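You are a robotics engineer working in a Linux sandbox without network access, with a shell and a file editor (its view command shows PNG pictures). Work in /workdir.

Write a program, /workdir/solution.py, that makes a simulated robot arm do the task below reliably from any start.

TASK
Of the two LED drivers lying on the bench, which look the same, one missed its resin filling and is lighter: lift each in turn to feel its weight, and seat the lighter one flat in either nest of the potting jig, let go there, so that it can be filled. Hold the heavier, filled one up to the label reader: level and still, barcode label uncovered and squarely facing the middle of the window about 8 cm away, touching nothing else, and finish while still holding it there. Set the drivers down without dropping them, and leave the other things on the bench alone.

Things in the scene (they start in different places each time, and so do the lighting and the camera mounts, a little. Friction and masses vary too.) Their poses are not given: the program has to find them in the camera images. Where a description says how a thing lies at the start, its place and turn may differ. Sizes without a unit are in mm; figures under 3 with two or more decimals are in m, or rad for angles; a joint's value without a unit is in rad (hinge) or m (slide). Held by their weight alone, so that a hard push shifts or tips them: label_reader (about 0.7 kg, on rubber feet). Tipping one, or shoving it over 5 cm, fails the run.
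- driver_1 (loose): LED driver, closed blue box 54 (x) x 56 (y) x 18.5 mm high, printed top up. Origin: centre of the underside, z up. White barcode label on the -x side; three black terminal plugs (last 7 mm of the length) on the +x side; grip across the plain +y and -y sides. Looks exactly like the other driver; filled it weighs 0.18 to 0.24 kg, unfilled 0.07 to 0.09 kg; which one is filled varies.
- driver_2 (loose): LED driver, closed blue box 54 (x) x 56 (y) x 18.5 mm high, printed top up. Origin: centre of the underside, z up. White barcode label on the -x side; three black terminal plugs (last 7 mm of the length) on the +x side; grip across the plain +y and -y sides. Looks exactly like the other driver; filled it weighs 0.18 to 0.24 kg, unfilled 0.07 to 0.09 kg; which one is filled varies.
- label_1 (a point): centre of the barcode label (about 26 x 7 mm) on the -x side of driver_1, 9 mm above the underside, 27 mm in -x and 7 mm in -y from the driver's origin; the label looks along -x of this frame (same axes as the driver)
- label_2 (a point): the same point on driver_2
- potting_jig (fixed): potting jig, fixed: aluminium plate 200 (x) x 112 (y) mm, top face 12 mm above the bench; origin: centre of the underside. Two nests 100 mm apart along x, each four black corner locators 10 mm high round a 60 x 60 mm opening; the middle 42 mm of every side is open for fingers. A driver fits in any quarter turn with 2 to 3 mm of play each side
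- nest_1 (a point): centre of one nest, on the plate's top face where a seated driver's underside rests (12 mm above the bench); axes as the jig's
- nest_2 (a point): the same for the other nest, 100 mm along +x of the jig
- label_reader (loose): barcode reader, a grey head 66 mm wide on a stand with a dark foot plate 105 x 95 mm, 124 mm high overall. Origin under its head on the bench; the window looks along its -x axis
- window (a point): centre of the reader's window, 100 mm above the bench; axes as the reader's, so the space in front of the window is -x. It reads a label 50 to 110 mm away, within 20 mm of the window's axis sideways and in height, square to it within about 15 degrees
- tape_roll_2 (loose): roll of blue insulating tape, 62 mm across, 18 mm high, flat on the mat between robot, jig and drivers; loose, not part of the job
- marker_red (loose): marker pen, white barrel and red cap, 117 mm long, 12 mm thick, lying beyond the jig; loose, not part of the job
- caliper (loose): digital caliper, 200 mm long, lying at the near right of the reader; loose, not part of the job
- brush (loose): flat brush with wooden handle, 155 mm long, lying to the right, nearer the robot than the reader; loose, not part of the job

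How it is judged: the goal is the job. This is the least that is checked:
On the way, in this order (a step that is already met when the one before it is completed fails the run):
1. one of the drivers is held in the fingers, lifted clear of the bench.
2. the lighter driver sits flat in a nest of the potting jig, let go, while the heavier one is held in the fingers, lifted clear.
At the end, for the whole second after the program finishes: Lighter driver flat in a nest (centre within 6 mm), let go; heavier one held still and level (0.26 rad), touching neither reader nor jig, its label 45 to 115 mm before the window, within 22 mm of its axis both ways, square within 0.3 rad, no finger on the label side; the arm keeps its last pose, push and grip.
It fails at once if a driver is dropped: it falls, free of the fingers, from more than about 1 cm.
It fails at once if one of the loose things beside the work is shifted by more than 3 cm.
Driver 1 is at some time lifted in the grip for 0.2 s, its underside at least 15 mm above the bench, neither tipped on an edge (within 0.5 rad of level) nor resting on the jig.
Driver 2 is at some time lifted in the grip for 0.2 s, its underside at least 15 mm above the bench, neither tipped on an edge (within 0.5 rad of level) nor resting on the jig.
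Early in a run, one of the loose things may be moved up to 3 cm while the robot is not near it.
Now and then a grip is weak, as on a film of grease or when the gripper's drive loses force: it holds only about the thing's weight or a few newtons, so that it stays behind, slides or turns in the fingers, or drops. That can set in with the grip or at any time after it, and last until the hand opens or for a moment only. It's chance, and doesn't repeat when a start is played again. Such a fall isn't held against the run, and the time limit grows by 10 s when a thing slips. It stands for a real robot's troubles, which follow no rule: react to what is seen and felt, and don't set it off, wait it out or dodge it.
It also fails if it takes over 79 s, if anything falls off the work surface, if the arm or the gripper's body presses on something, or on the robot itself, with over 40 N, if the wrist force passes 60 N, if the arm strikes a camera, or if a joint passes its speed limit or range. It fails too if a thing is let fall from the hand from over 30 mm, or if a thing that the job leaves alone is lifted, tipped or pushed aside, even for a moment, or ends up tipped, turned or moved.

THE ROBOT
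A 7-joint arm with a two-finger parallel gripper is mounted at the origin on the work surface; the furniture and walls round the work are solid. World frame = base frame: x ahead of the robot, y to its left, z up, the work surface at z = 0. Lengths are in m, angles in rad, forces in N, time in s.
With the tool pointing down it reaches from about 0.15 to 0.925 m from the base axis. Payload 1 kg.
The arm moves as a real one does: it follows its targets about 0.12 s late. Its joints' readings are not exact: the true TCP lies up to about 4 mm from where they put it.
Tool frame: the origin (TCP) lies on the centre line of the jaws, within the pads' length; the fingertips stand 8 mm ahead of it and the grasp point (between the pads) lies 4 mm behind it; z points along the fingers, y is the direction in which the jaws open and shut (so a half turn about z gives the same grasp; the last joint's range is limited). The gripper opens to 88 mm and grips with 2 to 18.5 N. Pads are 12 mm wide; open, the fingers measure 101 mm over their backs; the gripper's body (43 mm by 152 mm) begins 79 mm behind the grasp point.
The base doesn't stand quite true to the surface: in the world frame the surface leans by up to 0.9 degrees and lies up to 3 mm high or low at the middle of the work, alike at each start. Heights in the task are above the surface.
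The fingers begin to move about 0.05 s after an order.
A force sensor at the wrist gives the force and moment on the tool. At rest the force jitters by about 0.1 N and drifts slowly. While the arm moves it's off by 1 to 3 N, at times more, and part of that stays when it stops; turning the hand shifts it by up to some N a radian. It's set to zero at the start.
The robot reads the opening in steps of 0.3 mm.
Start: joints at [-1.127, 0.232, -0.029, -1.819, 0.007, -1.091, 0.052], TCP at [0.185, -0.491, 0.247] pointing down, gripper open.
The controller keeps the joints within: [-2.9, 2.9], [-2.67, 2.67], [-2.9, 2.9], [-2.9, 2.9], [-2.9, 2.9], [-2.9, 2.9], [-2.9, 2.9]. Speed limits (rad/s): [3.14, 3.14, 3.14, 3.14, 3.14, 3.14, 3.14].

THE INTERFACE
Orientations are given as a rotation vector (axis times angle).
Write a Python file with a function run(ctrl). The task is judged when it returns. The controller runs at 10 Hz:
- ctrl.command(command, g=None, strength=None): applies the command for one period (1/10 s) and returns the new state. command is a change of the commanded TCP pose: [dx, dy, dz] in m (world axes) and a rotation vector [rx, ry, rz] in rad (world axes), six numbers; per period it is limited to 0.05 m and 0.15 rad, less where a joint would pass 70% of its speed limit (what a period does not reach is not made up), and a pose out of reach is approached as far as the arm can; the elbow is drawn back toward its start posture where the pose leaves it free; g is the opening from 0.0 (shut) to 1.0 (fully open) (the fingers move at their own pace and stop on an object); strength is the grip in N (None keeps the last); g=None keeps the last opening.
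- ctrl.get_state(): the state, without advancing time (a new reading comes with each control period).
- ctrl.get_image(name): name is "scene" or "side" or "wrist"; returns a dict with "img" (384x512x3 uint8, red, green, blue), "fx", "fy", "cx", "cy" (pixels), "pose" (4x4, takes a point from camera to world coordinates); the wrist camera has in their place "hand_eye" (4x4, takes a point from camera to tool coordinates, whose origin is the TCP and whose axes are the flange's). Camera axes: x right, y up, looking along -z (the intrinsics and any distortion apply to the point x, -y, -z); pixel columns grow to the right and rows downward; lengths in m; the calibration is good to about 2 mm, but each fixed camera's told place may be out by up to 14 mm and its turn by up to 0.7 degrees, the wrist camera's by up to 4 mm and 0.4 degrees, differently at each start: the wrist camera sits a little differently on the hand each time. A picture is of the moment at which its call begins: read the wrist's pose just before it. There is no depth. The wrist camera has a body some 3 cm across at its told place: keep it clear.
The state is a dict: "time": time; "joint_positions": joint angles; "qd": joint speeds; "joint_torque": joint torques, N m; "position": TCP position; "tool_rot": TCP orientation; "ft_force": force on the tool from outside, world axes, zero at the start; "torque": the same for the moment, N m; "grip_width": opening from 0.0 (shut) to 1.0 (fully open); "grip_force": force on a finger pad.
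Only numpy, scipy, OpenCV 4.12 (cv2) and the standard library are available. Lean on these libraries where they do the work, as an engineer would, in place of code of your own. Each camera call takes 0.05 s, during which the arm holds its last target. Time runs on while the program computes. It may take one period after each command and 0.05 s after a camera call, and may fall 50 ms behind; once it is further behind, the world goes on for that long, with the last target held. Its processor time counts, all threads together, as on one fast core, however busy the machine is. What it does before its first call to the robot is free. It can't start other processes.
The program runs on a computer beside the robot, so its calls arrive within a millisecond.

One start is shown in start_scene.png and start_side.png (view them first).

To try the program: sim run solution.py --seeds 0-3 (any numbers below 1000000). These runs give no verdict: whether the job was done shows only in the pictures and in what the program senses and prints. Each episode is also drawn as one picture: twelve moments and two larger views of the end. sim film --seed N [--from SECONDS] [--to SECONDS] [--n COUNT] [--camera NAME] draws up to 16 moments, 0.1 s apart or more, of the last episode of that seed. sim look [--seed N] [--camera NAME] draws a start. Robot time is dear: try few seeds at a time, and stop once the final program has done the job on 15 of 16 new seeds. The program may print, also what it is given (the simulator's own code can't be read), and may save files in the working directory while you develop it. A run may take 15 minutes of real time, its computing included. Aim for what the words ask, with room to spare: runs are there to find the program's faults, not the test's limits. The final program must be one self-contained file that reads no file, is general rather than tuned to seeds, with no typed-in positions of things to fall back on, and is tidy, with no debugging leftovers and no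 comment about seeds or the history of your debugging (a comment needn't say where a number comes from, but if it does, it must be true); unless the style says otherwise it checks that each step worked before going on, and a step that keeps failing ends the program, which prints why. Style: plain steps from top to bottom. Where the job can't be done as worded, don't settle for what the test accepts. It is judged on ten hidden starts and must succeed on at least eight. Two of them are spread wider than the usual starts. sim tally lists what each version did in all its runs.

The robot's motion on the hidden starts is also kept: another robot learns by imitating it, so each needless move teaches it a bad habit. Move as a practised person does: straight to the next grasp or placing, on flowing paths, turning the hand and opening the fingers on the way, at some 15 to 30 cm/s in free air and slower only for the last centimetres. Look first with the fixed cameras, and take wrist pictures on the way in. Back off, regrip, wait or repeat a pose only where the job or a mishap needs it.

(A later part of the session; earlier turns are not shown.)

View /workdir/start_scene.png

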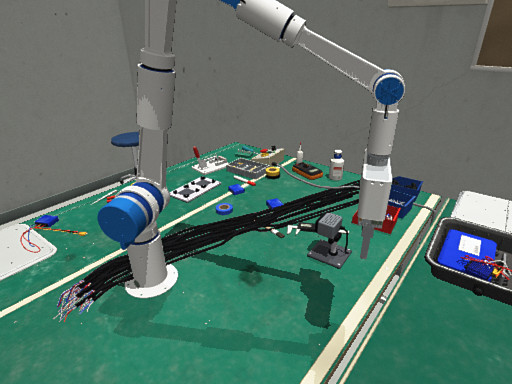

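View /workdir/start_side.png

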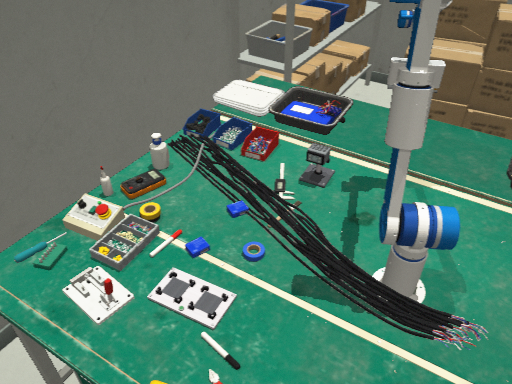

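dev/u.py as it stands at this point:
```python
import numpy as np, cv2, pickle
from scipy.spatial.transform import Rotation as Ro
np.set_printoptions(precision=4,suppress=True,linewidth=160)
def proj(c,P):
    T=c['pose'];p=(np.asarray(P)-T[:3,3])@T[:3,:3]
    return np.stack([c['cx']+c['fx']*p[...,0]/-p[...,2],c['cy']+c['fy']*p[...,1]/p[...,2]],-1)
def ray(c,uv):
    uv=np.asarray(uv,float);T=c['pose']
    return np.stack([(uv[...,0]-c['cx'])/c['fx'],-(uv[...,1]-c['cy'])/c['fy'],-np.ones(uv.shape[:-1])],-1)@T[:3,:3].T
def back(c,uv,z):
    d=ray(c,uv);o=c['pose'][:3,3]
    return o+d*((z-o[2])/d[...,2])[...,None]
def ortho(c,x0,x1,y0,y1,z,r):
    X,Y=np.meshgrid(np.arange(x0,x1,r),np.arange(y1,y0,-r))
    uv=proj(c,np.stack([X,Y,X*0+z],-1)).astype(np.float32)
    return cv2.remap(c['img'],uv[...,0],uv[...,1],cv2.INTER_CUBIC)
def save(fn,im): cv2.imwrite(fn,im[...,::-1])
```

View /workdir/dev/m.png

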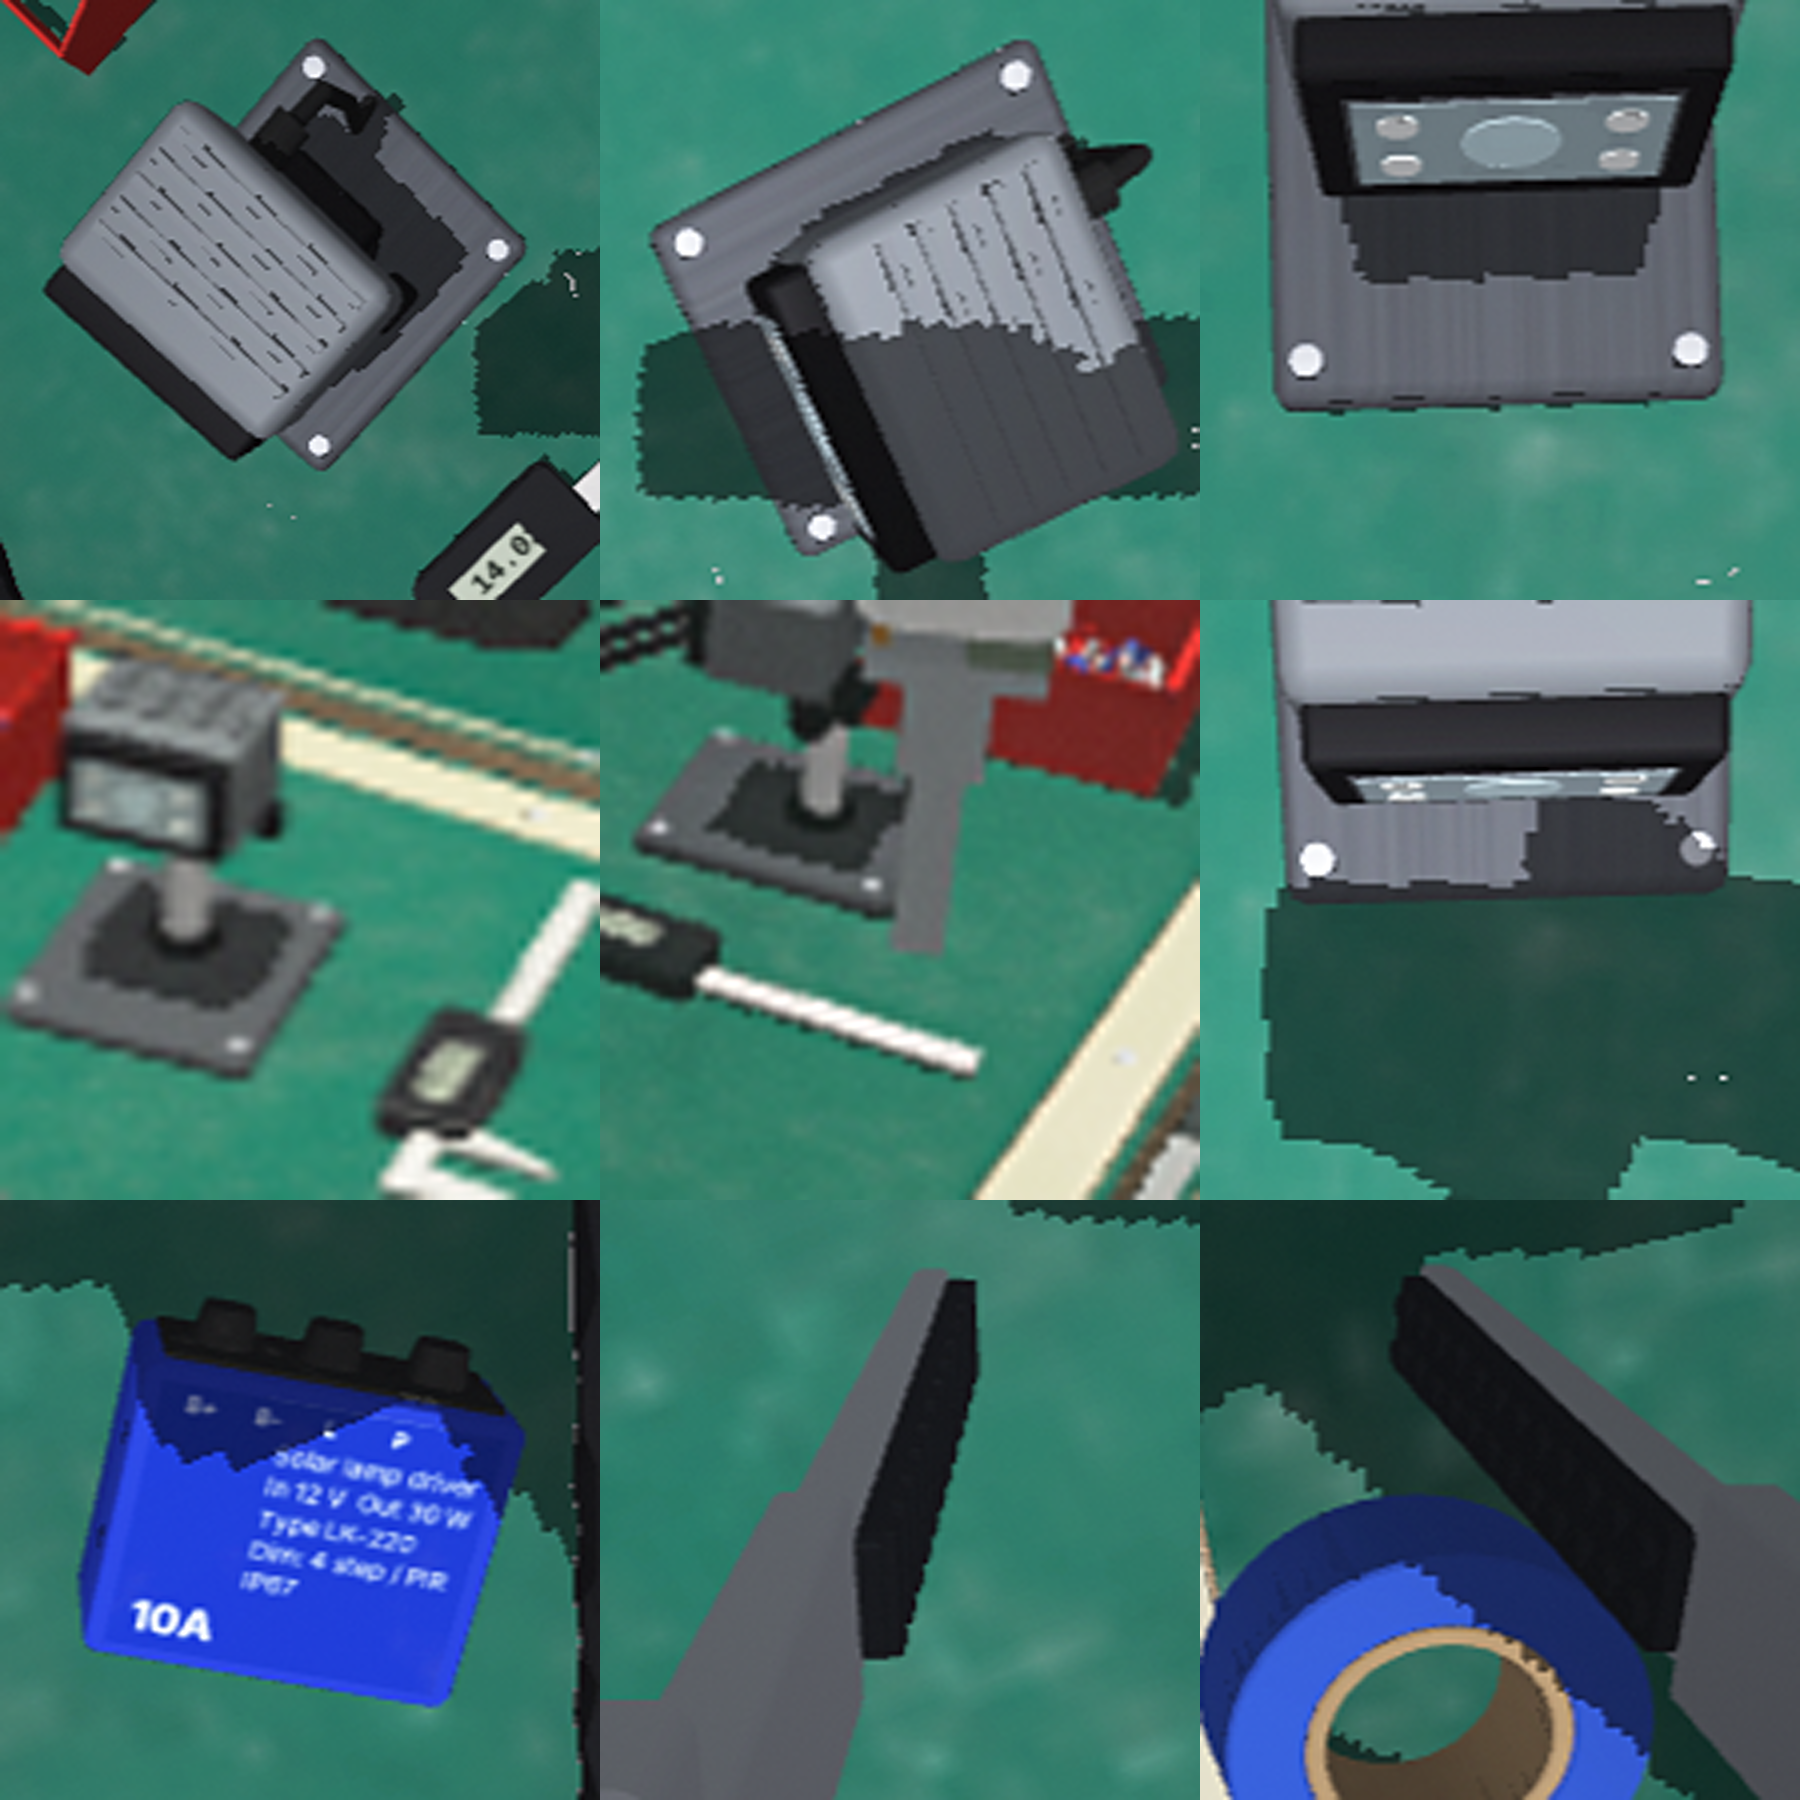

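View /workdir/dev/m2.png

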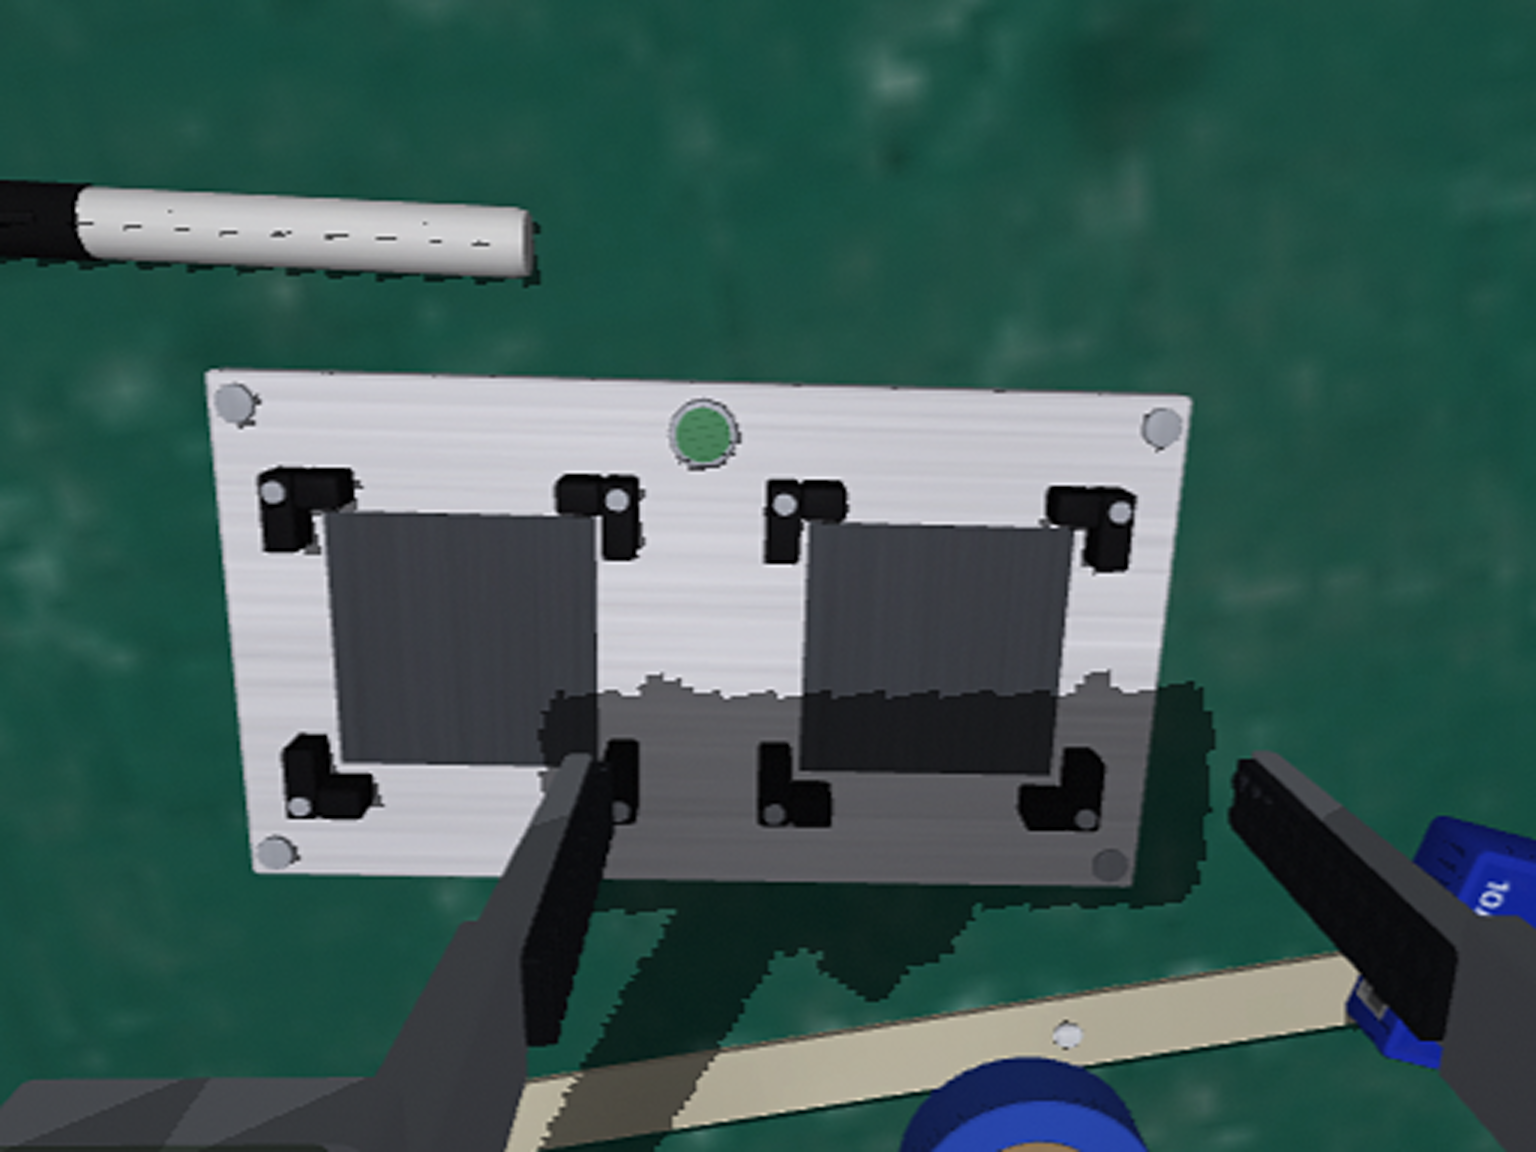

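```bash
cd /workdir/dev; ls; cat > meas.py <<'E'
from u import *
log,pics=pickle.load(open('survey.pkl','rb'))
crop={1:(95,0,200,0,0),2:(255,40,150,600,0),4:(190,0,150,1200,0),3:(185,0,150,1200,600),9:(110,234,150,600,1200),13:(362,234,150,1200,1200)}
def px(i,u,v):
    x,y,w,ox,oy=crop[i];return (x+(u-ox+.5)*w/600-.5,y+(v-oy+.5)*w/600-.5)
def tri(*obs):
    A=0;b=0
    for i,u,v in obs:
        d=ray(pics[i],px(i,u,v));d/=np.linalg.norm(d);M=np.eye(3)-np.outer(d,d);A=A+M;b=b+M@pics[i]['pose'][:3,3]
    P=np.linalg.solve(A,b);print(P*1000,[round(float(np.linalg.norm(proj(pics[i],P)-px(i,u,v))),1) for i,u,v in obs]);return P
print('screws')
a=tri((1,314,67),(2,1015,75));b=tri((2,688,242),(4,1305,360),(3,1317,858));c=tri((1,318,445),(2,822,526),(4,1690,349),(3,1697,848))
o=(a+c)/2;ex=a-b;ex[2]=0;ex/=np.linalg.norm(ex);R=np.array([ex,np.cross([0,0,1],ex),[0,0,1]]);o[2]=0;print(o,np.degrees(np.arctan2(ex[1],ex[0])))
for n,ob in dict(bezFL=((1,44,290),(2,748,285),(4,1297,80),(3,1305,765)),bezFR=((1,234,460),(2,897,572),(4,1732,66),(3,1728,755)),bezBL=((1,64,262),(2,805,262),(4,1297,20),(3,1302,706)),
 winTL=((4,1342,102),(3,1350,779),(2,762,318)),winTR=((4,1685,92),(3,1680,768)),winBL=((4,1360,185),(3,1372,803))).items():
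    print(n,R@(tri(*ob)-o)*1000)
for uv in ((188,100),(62,252),(258,436),(395,290)): print('top',R@(back(pics[1],px(1,*uv),.122)-o)*1000)
c=dict(pics[9]);c['pose']=c['hand_eye']
for i,uv in ((9,(975,1280)),(9,(978,1368)),(9,(948,1280)),(13,(1403,1278)),(13,(1390,1360)),(13,(1422,1274))): print('pad',px(i,*uv),back(c,px(i,*uv),.008)*1000)
def oo(i,x,y,z,h): return ortho(pics[i],x-h,x+h-1e-6,y-h+1e-6,y+h,z,h/300)
a=[oo(i,.35,.31,.012,.12) for i in (15,16,17)]+[oo(i,.53,.02,.0185,.06) for i in (7,9,10)]+[oo(i,.475,-.29,.124,.06) for i in (1,2,3)]
for o in a:
    for k in range(0,600,100): o[k,::3]=255;o[::3,k]=255
save('m.png',np.vstack([np.hstack(a[i:i+3]) for i in (0,3,6)]))
E
python3 meas.py
```

View /workdir/dev/m.png

```text
big_scene.png
big_side.png
cap.py
cap_20018.pkl
cap_79717.pkl
m.png
m2.png
survey.pkl
survey.py
u.py
screws
[ 550.8523 -360.6051   11.1913] [1.1, 1.0]
[ 540.5351 -278.9542   42.7239] [8.6, 1.1, 11.2]
[ 466.3251 -287.9954   37.7367] [4.2, 8.2, 2.5, 10.8]
[ 0.5086 -0.3243  0.    ] -82.79845924553
[ 531.3917 -282.9398  134.8876] [5.5, 14.1, 1.9, 18.0]
bezFL [-38.1756  27.8081 134.8876]
[ 476.6574 -290.046   134.8593] [5.4, 10.5, 3.1, 16.0]
bezFR [-37.987  -27.3852 134.8593]
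[ 532.1802 -291.1101  134.8544] [4.6, 11.1, 0.7, 16.1]
bezBL [-29.9709  27.5662 134.8544]
[ 526.6087 -282.0466  135.1279] [2.0, 17.1, 11.8]
winTL [-39.6614  23.1748 135.1279]
[ 481.3661 -299.0289  111.3303] [0.5, 0.5]
winTR [-28.4847 -23.8398 111.3303]
[ 527.7833 -293.0951   86.1555] [0.2, 0.2]
winBL [-28.5528  22.955   86.1555]
top [ 13.2275  29.3535 122.    ]
top [-32.1066  30.1241 122.    ]
top [-33.9279 -30.6008 122.    ]
top [ 14.0384 -32.1584 122.    ]
pad (203.375, 253.625) [  1.712  -43.6517   8.    ]
pad (204.125, 275.625) [ -8.6947 -43.6791   8.    ]
pad (196.625, 253.625) [  1.7086 -46.5605   8.    ]
pad (412.375, 253.125) [ 2.0487 46.3828  8.    ]
pad (409.125, 273.625) [-7.6301 46.0186  8.    ]
pad (417.125, 252.125) [ 2.5156 48.3764  8.    ]
```

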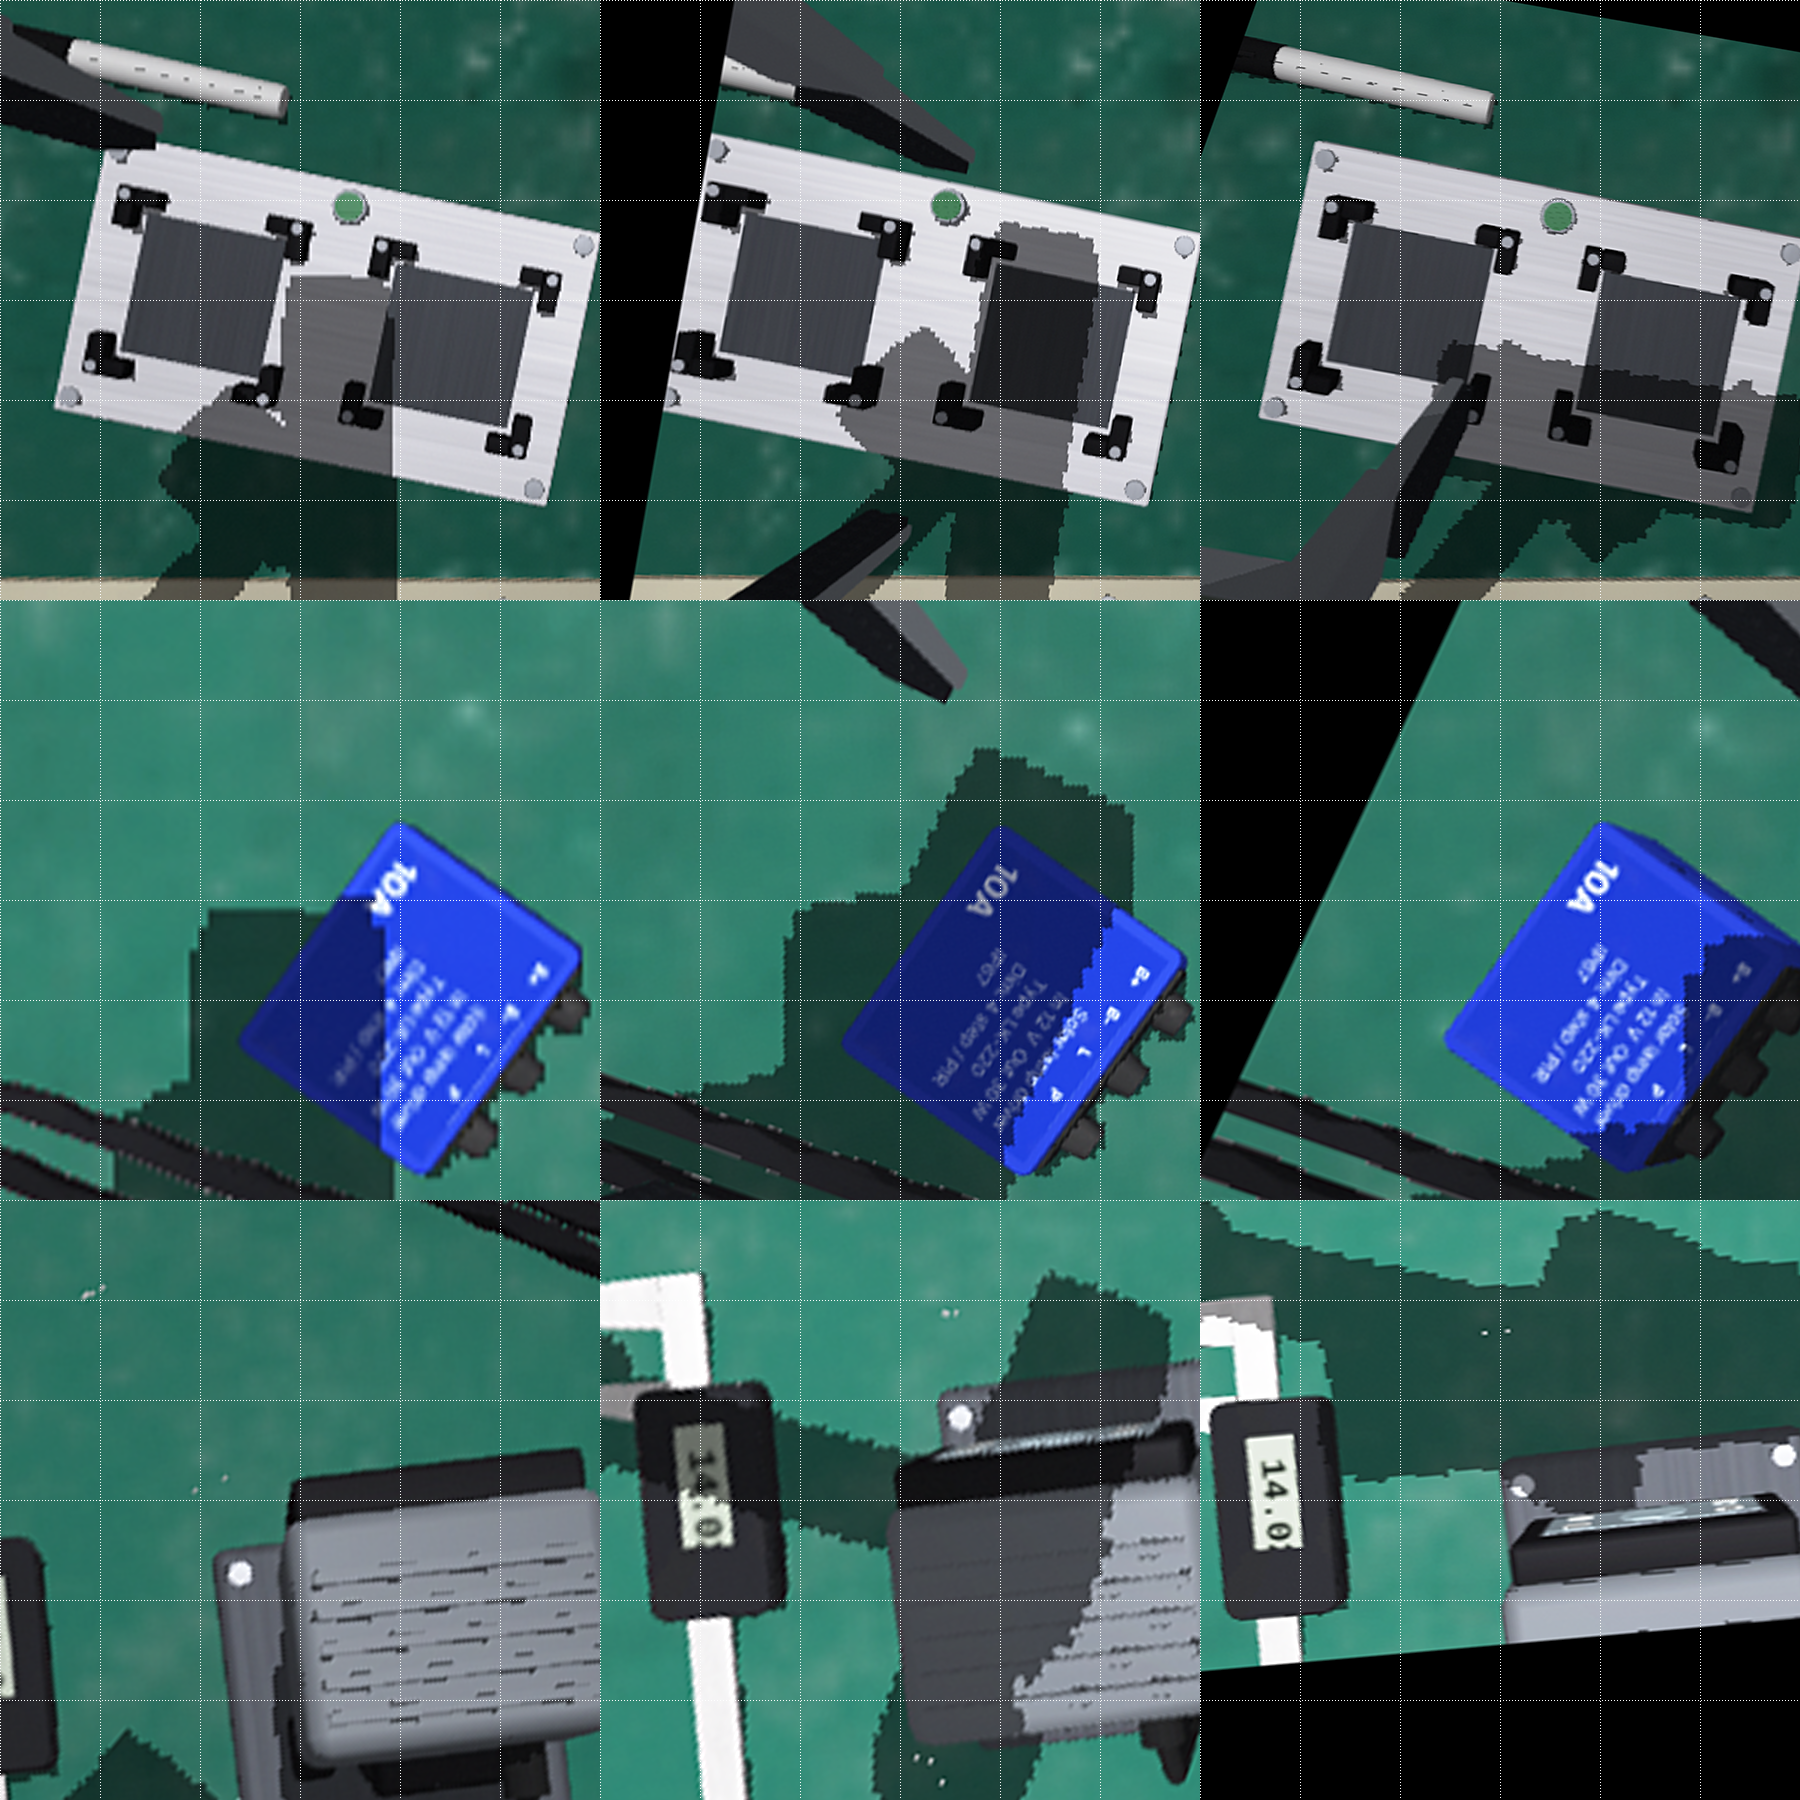

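```bash
cd /workdir; mkdir -p dev/looks; cat > dev/looks.sh <<'E'
cd /workdir
get(){ f=$(sim look --seed $1 --camera $2 | awk '{print $2}'); mv $f dev/looks/$2_$1.png; }
for s in $(seq 0 19); do get $s wrist; done
for s in $(seq 0 69); do get $s side; done
E
nohup bash dev/looks.sh >/dev/null 2>&1 &
cd dev; sed -n 1,10p meas.py > meas2.py; cat >> meas2.py <<'E'
b=back(pics[4],px(4,1305,360),.011);c=back(pics[4],px(4,1690,349),.011)
tri((4,1305,360),(3,1317,858));tri((4,1690,349),(3,1697,848))
ey=(b-c)/np.linalg.norm(b-c);R=np.array([np.cross(ey,[0,0,1]),ey,[0,0,1]]);o=(b+c)/2+R[0]*.0435;o[2]=0;print(o,np.linalg.norm(b-c),np.degrees(np.arctan2(R[0,1],R[0,0])))
for n,ob in dict(bezFL=((4,1297,80),(3,1305,765)),bezFR=((4,1732,66),(3,1728,755)),bezBL=((4,1297,20),(3,1302,706)),bezBR=((4,1730,6),(3,1727,694)),bezLowL=((4,1325,195),(3,1337,803)),bezLowR=((4,1692,185),(3,1682,796)),
 winTL=((4,1342,102),(3,1350,779)),winTR=((4,1685,92),(3,1680,768)),winBL=((4,1360,185),(3,1372,803))).items():
    print(n,R@(tri(*ob)-o)*1000)
a=back(pics[2],px(2,1015,75),.011);b=back(pics[2],px(2,688,242),.011);c=back(pics[2],px(2,822,526),.011)
ex=(a-b)/np.linalg.norm(a-b);R=np.array([ex,np.cross([0,0,1],ex),[0,0,1]]);o=(a+c)/2;o[2]=0;print(o,np.linalg.norm(a-b),np.degrees(np.arctan2(R[0,1],R[0,0])))
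for i,uv in ((1,(188,100)),(1,(62,252)),(1,(258,436)),(1,(395,290)),(1,(44,290)),(1,(234,460)),(2,(1050,135)),(2,(1182,455)),(2,(945,565)),(2,(897,572))): print('top',R@(back(pics[i],px(i,*uv),.122)-o)*1000)
c=dict(pics[9]);c['pose']=c['hand_eye']
for i,uv,y in ((9,(903,1655),-43.6),(9,(865,1658),-46.5),(9,(857,1535),-46.5),(13,(1695,1535),48.6),(13,(1675,1650),48.6)):
    d=ray(c,px(i,*uv));o=c['pose'][:3,3];print((o+d*(y/1000-o[1])/d[1])*1000)
E
python3 meas2.py
```

```text
[ 544.6245 -289.628     8.0509] [0.1, 0.1]
[ 464.4891 -298.6407    9.0788] [0.1, 0.1]
[ 0.5095 -0.3365  0.    ] 0.07999050877275407 -83.33762182298867
[ 534.9978 -294.2265  114.7948] [0.4, 0.4]
bezFL [-39.0594  30.2812 114.7948]
[ 475.5981 -300.5926  116.2861] [0.1, 0.1]
bezFR [-39.6277 -29.456  116.2861]
[ 535.5653 -301.6516  116.5801] [0.5, 0.5]
bezBL [-31.6186  29.9834 116.5801]
[ 476.8127 -308.2353  117.4645] [0.3, 0.3]
bezBR [-31.8958 -29.1362 117.4645]
[ 533.8185 -293.1176   81.3486] [0.1, 0.1]
bezLowL [-40.2976  29.2384  81.3486]
[ 476.6532 -298.949    83.2359] [1.5, 1.5]
bezLowR [-41.1378 -28.2173  83.2359]
[ 528.8825 -293.3217  111.5455] [0.2, 0.2]
winTL [-40.6676  24.3122 111.5455]
[ 481.3661 -299.0289  111.3303] [0.5, 0.5]
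winTR [-40.5117 -23.5455 111.3303]
[ 527.7833 -293.0951   86.1555] [0.2, 0.2]
winBL [-41.0201  23.2466  86.1555]
[ 0.5052 -0.3211  0.    ] 0.0877831876174318 -83.437831694897
top [ 16.4475  32.4732 122.    ]
top [-28.8923  32.7378 122.    ]
top [-30.0359 -28.0036 122.    ]
top [ 17.9447 -29.0258 122.    ]
top [-38.5294  30.5167 122.    ]
top [-38.4771 -27.5683 122.    ]
top [ 14.4143  32.0306 122.    ]
top [ 14.9643 -30.3338 122.    ]
top [-31.7782 -29.9677 122.    ]
top [-40.293  -27.2106 122.    ]
[-10.179  -43.6    -37.9229]
[-10.0183 -46.5    -38.5006]
[  1.1197 -46.5    -38.6314]
[  2.3339  48.6    -40.3139]
[ -7.7327  48.6    -40.3983]
```

```bash
cd /workdir; cat > dev/vis.py <<'E'
"""Weigh two LED drivers, seat the lighter in the potting jig, show the heavier to the label reader.

A pose is the array (x, y, z, yaw) in the world. Things are found by matching models of their
edges to the pictures: roughly with the fixed cameras, then finely with the wrist camera.
"""
import cv2
import numpy as np
from scipy.interpolate import CubicHermiteSpline
from scipy.spatial.transform import Rotation

cv2.setNumThreads(1)

MM = 0.001
X, Y, Z = np.eye(3)


# ---------------------------------------------------------------- poses

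def wrap(angle, period=2 * np.pi):
    return (angle + period / 2) % period - period / 2


def frame(pose):
    """4x4 matrix of a pose; a fifth number, if there is one, is a pitch about the thing's y axis."""
    matrix = np.eye(4)
    matrix[:3, :3] = cv2.Rodrigues(Z * pose[3])[0] @ cv2.Rodrigues(Y * sum(pose[4:]))[0]
    matrix[:3, 3] = pose[:3]
    return matrix


def offset(pose, x=0.0, y=0.0, z=0.0, yaw=0.0):
    """The pose moved along its own axes."""
    c, s = np.cos(pose[3]), np.sin(pose[3])
    return pose[:4] + np.array([c * x - s * y, s * x + c * y, z, yaw])


def apart(a, b):
    return np.hypot(a[..., 0] - b[0], a[..., 1] - b[1])


# ---------------------------------------------------------------- edge models (sizes in mm)

BLUE, GREY, PALE, LIGHT = range(4)      # picture channels, see View


def rectangle(centre, u, v, channel, sign=1, skyline=False, sides=(0, 1, 2, 3), step=4):
    """Points along the sides (+u, +v, -u, -v) of the rectangle centre +-u +-v, which faces u x v.

    The channel is higher inside (sign 1) or lower (-1). A skyline edge counts only while the
    next face round the corner is out of sight.
    Row: point, tangent, face normal, that next face's normal or zero, channel, sign.
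    """
    normal = np.cross(u, v) / np.linalg.norm(np.cross(u, v))
    rows = []
    for side in sides:
        out, along = [(u, v), (v, -u), (-u, -v), (-v, u)][side]
        half = np.linalg.norm(along)
        for s in np.linspace(2 - half, half - 2, max(int(2 * half / step), 2)):
            point = (centre + out + s * along / half) * MM
            rows.append([*point, *along / half, *normal, *out * skyline, channel, sign])
    return np.array(rows, np.float32)


def box(low, high, channel, sign=1, faces=(X, -X, Y, -Y, Z, -Z), step=4):
    """Outline of the given faces of a box against the background."""
    centre, half = np.add(low, high) / 2, np.subtract(high, low) / 2
    return np.vstack([rectangle(centre + n * half, np.roll(n, 1) * half, np.roll(abs(n), 2) * half,
                                channel, sign, skyline=True, step=step) for n in faces])


DRIVER = np.vstack([
    box((-26.8, -27.8, 0.5), (19.2, 27.8, 18), BLUE, faces=(-X, Y, -Y)),
    rectangle((-3.8, 0, 18), 23 * X, 27.8 * Y, BLUE, skyline=True, sides=(1, 2, 3)),
    rectangle((-3.8, 0, 18), 23 * X, 27.8 * Y, BLUE, sides=(0,))])             # above the black plugs
JIG = np.vstack([
    box((-100, -56, 0), (100, 56, 12), GREY, faces=(X, -X, Y, -Y, Z), step=8),
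    rectangle((-50, 0, 12), 28 * X, 28 * Y, PALE, -1),                          # dark floors of the nests
    rectangle((50, 0, 12), 28 * X, 28 * Y, PALE, -1)])
READER = np.vstack([                                                            # origin below the window
    rectangle((0, 0, 100), 13 * Z, 24 * Y, PALE),                               # window
    rectangle((0, 0, 100), 19 * Z, 30 * Y, LIGHT, -1, skyline=True),            # black bezel
    rectangle((4.5, 0, 119), 4.5 * X, 30 * Y, LIGHT, -1, skyline=True, sides=(1, 2, 3)),
    rectangle((34, 0, 121), 25 * X, 29 * Y, PALE, sides=(2,), step=3),          # head against bezel
    box((9, -32, 77), (58, 32, 123), PALE, faces=(X, Y, -Y)),                   # head
    rectangle((33.5, 0, 123), 24.5 * X, 32 * Y, PALE, skyline=True, sides=(0, 1, 3))])
PADS = np.vstack([box((-5.5, y, -38), (5.5, y + 2.7, 8), LIGHT, -1, step=2) for y in (-46.7, 44)])


# ---------------------------------------------------------------- pictures

class View:
    """A picture, its camera's pose, and channels whose contrasts hardly depend on the lighting."""

    def __init__(self, shot, pose):
        self.image = shot["img"]
        self.lens = np.array([[shot["fx"], 0, -shot["cx"]], [0, -shot["fy"], -shot["cy"]], [0, 0, -1]])
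        self.pose = pose
        r, g, b = cv2.split(self.image.astype(np.float32))
        low, high = np.minimum(np.minimum(r, g), b), np.maximum(np.maximum(r, g), b)
        self.channels = cv2.merge([2 * (b - g) / (high + 15), 2 * (low + 5) / (high + 5),
                                   np.log(low + 10), np.log(high + 10)])
        self.hidden = np.zeros(r.shape, np.uint8)

    def project(self, points):
        """Pixels of world points."""
        matrix = (self.lens @ self.pose[:3, :3].T).astype(np.float32)
        p = cv2.transform((points - self.pose[:3, 3]).astype(np.float32).reshape(1, -1, 3), matrix)[0]
        return (p[:, :2] / np.maximum(p[:, 2:], 1e-3)).reshape(*points.shape[:-1], 2)

    def on_plane(self, pixels, z):
        """World points at height z that are seen at these pixels."""
        rays = np.c_[pixels, np.ones(len(pixels))] @ (self.pose[:3, :3] @ np.linalg.inv(self.lens)).T
        return self.pose[:3, 3] + rays * (z - self.pose[2, 3]) / np.minimum(rays[:, 2:], -1e-3)

    def read(self, pixels):
        """Channel values at a 2-D array of pixels, and whether each pixel shows the scene."""
        pixels = pixels.astype(np.float32)
        hidden = cv2.remap(self.hidden, pixels, None, cv2.INTER_NEAREST, borderValue=1)
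        return cv2.remap(self.channels, pixels, None, cv2.INTER_LINEAR), hidden == 0

    def hide(self, matrix, low, high):
        """Ignore what lies behind a box (in mm, in the frame of the matrix)."""
        corners = np.stack(np.meshgrid(*zip(low, high)), -1).reshape(-1, 3) * MM
        pixels = self.project(corners @ matrix[:3, :3].T + matrix[:3, 3])
        cv2.fillConvexPoly(self.hidden, cv2.convexHull(pixels.round().astype(np.int32)), 1)


def edges_in(view, model, matrix, shifts=np.zeros((1, 3))):
    """The model's rows that face the camera, with their pixels and outward normals for each shift."""
    turn = matrix[:3, :3]
    to_eye = (view.pose[:3, 3] - matrix[:3, 3] - shifts.mean(0)) @ turn - model[:, :3]
    facing = (to_eye * model[:, 6:9]).sum(1) > 0
    rows = model[facing & ((to_eye * model[:, 9:12]).sum(1) <= 0)]
    points = rows[:, :3] @ turn.T + matrix[:3, 3] + shifts[:, None]
    pixels = view.project(points)
    along = view.project(points + rows[:, 3:6] @ turn.T * MM) - pixels
    normals = along[..., ::-1] * np.float32([-1, 1]) / (np.hypot(along[..., :1], along[..., 1:]) + 1e-6)
    return rows, pixels, normals


def search(view, model, places, yaws, reach):
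    """Try the model at all places and yaws; return each place's best pose, the best place first.

    The score is the contrast across the edges, read `reach` pixels to either side.
    """
    scores = []
    for yaw in yaws:
        rows, pixels, normals = edges_in(view, model, frame([0, 0, 0, yaw]), places)
        inner, inner_seen = view.read(pixels - reach * normals)
        outer, outer_seen = view.read(pixels + reach * normals)
        contrast = (inner - outer)[:, np.arange(len(rows)), rows[:, 12].astype(int)] * rows[:, 13]
        scores.append((np.tanh(contrast) * (inner_seen & outer_seen)).mean(1))
    return np.c_[places, yaws[np.argmax(scores, 0)]][np.argsort(-np.max(scores, 0))]


def grid(pose, radius, step):
    ticks = np.arange(-radius, radius + step / 2, step)
    shifts = np.stack(np.meshgrid(ticks, ticks, [0.0]), -1).reshape(-1, 3)
    return pose[:3] + shifts[np.linalg.norm(shifts, axis=1) < radius + step / 2]


def fit(views, model, pose, slack, reaches=(5, 3, 2, 2)):
    """Pull the model's edges onto the nearest ones in the pictures (robust Gauss-Newton).

    `slack` is how far each number of the pose is expected to be out.
    Returns the pose and the share of the model's visible edges that was found.
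    """
    pose, start = np.array(pose, float), np.array(pose, float)
    for reach in reaches:
        steps = np.arange(-reach - 1, reach + 1.1, 0.5)
        nudged = np.array([frame(p) for p in pose + np.eye(len(pose)) * MM])
        slopes, gaps, strengths = [], [], []
        for view in views:
            rows, (pixels,), (normals,) = edges_in(view, model, frame(pose))
            values, seen = view.read(pixels[:, None] + steps[:, None] * normals[:, None])
            seen = seen.all(1)
            profile = values[np.arange(len(rows)), :, rows[:, 12].astype(int)] * rows[:, 13:]
            fall = profile[:, :-3] - profile[:, 3:]
            where = (steps[:-3] + steps[3:]) / 2
            peak = abs(where - where[fall.argmax(1), None]) < 1.1
            crest = np.maximum(fall - 0.5 * fall.max(1, keepdims=True), 1e-6) * peak
            moved = view.project(rows[:, :3] @ nudged[:, :3, :3].transpose(0, 2, 1) + nudged[:, None, :3, 3])
            slopes.append(((moved - pixels) * normals).sum(2).T[seen] / MM)
            gaps.append((crest @ where / crest.sum(1))[seen])
            strengths.append(np.clip(fall.max(1) / 0.2 - 0.5, 0, 1)[seen])
        slope, gap, strength = np.vstack(slopes), np.hstack(gaps), np.hstack(strengths)
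        if len(gap) < 16:
            return start, 0.0
        change, spring = np.zeros(len(pose)), np.diag(np.asarray(slack, float) ** -2)
        for scale in (reach, reach / 2, reach / 4, reach / 4):
            weighted = slope.T * strength / (1 + ((gap - slope @ change) / scale) ** 2)
            change = np.linalg.solve(weighted @ slope + spring, weighted @ gap + spring @ (start - pose))
        pose += change
    return pose, float(np.mean(strength * (abs(gap - slope @ change) < 1.2)))
E
cat >> dev/u.py <<'E'
def draw(S,v,model,pose,w=None,size=300,txt=''):
    rows,(px,),(n,)=S.edges_in(v,model,S.frame(pose))
    c=(px.min(0)+px.max(0))/2;w=w or np.ptp(px,axis=0).max()*1.4;k=size/w
    M=np.array([[k,0,size/2-k*c[0]],[0,k,size/2-k*c[1]]])
    im=cv2.warpAffine((v.image*(1-.4*v.hidden[...,None])+40*v.hidden[...,None]).astype(np.uint8),M,(size,size),flags=cv2.INTER_CUBIC)
    for p in px: cv2.circle(im,tuple(int(round(x)) for x in np.clip(M@[*p,1],-1e4,1e4)),1,(255,40,40),-1)
    cv2.putText(im,txt,(2,12),0,.42,(255,255,0),1)
    return im
def sheet(fn,ims,n):
    ims=list(ims)+[ims[0]*0]*(-len(ims)%n)
    save(fn,np.vstack([np.hstack(ims[i:i+n]) for i in range(0,len(ims),n)]))
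E
cd dev; cat > t1.py <<'E'
from u import *
import vis as S,time,glob
log,pics=pickle.load(open('survey.pkl','rb'));V=[S.View(p,p['pose']) for p in pics];ims=[]
def f(p): return np.r_[p[:3]*1000,np.degrees(p[3:])].round(1)
for name,m,p0,ids in (('drv',S.DRIVER,[.555,-.002,0,-.6],(6,7,8,9,10,11)),('drv2',S.DRIVER,[.535,.19,0,-.45],(7,12,13,14)),('jig',S.JIG,[.36,.3,0,-.2],(14,15,16,17)),('rd',S.READER,[.5,-.28,0,-1.45],(1,2))):
    for i in ids:
        t=time.time();p=S.search(V[i],m[::2],S.grid(np.array(p0),.03,.004),p0[3]+np.array([-.1,0,.1]),4)[0];t1=time.time()
        p,q=S.fit([V[i]],m,p,[.02,.02,.01,.3]);print(name,i,f(p),round(q,2),round(t1-t,3),round(time.time()-t1,3));ims.append(draw(S,V[i],m,p))
    p,q=S.fit([V[i] for i in ids],m,p,[.02,.02,.01,.3]);print(' all',f(p),q)
A=[]
for s in range(20):
    im=cv2.imread('looks/wrist_%d.png'%s)
    if im is None: continue
    v=S.View(dict(pics[0],img=im[...,::-1].copy()),pics[0]['hand_eye'])
    p=S.search(v,S.PADS,S.grid(np.zeros(3),.007,.001),np.zeros(1),3)[0]
    p,q=S.fit([v],S.PADS,p,[.004,.004,.004,.005]);print(s,f(p),q);A.append(f(p))
    if s<2: ims.append(draw(S,v,S.PADS[:len(S.PADS)//2],p));ims.append(draw(S,v,S.PADS[len(S.PADS)//2:],p))
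print(np.mean(A,0),np.std(A,0))
for i in range(0,18,2):
    v=S.View(pics[i],pics[0]['hand_eye']);p,q=S.fit([v],S.PADS,np.r_[A[0][:2]/1000,0,0],[.004,.004,.004,.005]);print(f(p),q)
sheet('m.png',ims,5)
E
sleep 45; python3 t1.py
```

View /workdir/dev/m.png

```text
drv 6 [557.9  -3.3   3.8 -35. ] 0.87 0.005 0.006
drv 7 [555.5  -2.    3.7 -35.6] 1.0 0.004 0.004
drv 8 [555.2  -2.8   1.  -35.3] 0.95 0.005 0.004
drv 9 [555.8  -2.4   1.7 -35.7] 0.96 0.005 0.004
drv 10 [556.2  -1.9   0.5 -35. ] 0.77 0.004 0.004
drv 11 [555.1  -1.9  -0.7 -35.5] 0.73 0.004 0.004
 all [555.7  -2.2   1.2 -35.5] 0.6234177350997925
drv2 7 [541.7 189.5   4.  -26. ] 0.98 0.004 0.004
drv2 12 [539.1 191.    2.5 -25.7] 0.98 0.004 0.003
drv2 13 [539.1 190.7   1.8 -25.6] 0.96 0.004 0.003
drv2 14 [537.7 190.9   1.3 -26. ] 0.91 0.008 0.003
 all [538.7 190.9   1.2 -25.6] 0.6650943160057068
jig 14 [362.2 302.4   1.5 -11.5] 0.75 0.013 0.006
jig 15 [361.5 302.    2.5 -11.4] 0.96 0.012 0.005
jig 16 [362.1 301.8   2.  -11.5] 0.88 0.012 0.004
jig 17 [363.6 299.1   1.9 -11.3] 0.88 0.012 0.005
 all [362.3 301.8   2.9 -11.4] 0.6228355765342712
rd 1 [ 504.6 -278.7   -8.8  -83.5] 0.81 0.007 0.003
rd 2 [ 499.3 -281.4   -9.5  -83.4] 0.8 0.006 0.004
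 all [ 500.  -280.5   -3.8  -83.3] 0.5942508578300476
0 [-1.8  0.9 -3.9 -0.2] 0.8833333253860474
1 [-1.2 -3.1 -3.4 -0.1] 0.9083333611488342
2 [-2.6  0.1 -2.5  0.1] 0.9325653314590454
3 [ 0.5 -0.3 -4.4 -0.1] 0.8916666507720947
4 [ 1.3 -0.4  0.2 -0.3] 0.9333333373069763
5 [ 3.2  0.6 -1.3  0.1] 0.9916666746139526
6 [-0.   0.7 -4.7 -0.3] 0.7416666746139526
7 [ 0.3 -1.5 -3.7 -0.1] 0.8416666388511658
8 [-0.7 -1.8 -3.8  0.1] 0.9333333373069763
9 [ 0.4  1.2 -4.  -0. ] 0.9583333134651184
10 [-1.9 -2.9 -0.8 -0.2] 0.875
11 [-2.7  0.7 -1.6  0.1] 0.949999988079071
12 [ 1.4 -0.7 -5.1 -0. ] 0.8416666388511658
13 [ 0.3  1.6 -4.8  0. ] 0.9333333373069763
14 [-1.3  0.5 -3.5 -0.1] 0.9750000238418579
15 [ 1.  -4.  -5.3 -0.1] 0.9285458922386169
16 [-1.7 -1.1 -5.   0.1] 0.9916666746139526
17 [ 2.5 -1.1 -5.1  0.1] 0.7940248847007751
18 [-2.   0.2 -5.5  0.1] 0.9333333373069763
19 [-0.7 -2.5 -2.9  0.1] 0.9650617837905884
[-0.285 -0.645 -3.555 -0.035] [1.6125 1.5338 1.5784 0.1352]
[-1.8  0.9 -3.9 -0.2] 0.8916666507720947
[-1.8  0.9 -3.8 -0.2] 0.8904742002487183
[-1.8  0.9 -3.8 -0.2] 0.8629137277603149
[-1.8  0.9 -3.8 -0.2] 0.8416666388511658
[-1.9  0.9 -3.9 -0.1] 0.7908279895782471
[-1.9  0.9 -3.9 -0.1] 0.8002796173095703
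[-1.9  0.9 -3.8 -0.2] 0.8583333492279053
[-1.8  0.9 -3.8 -0.2] 0.8833333253860474
[-1.9  0.9 -3.8 -0.2] 0.8333333134651184
```

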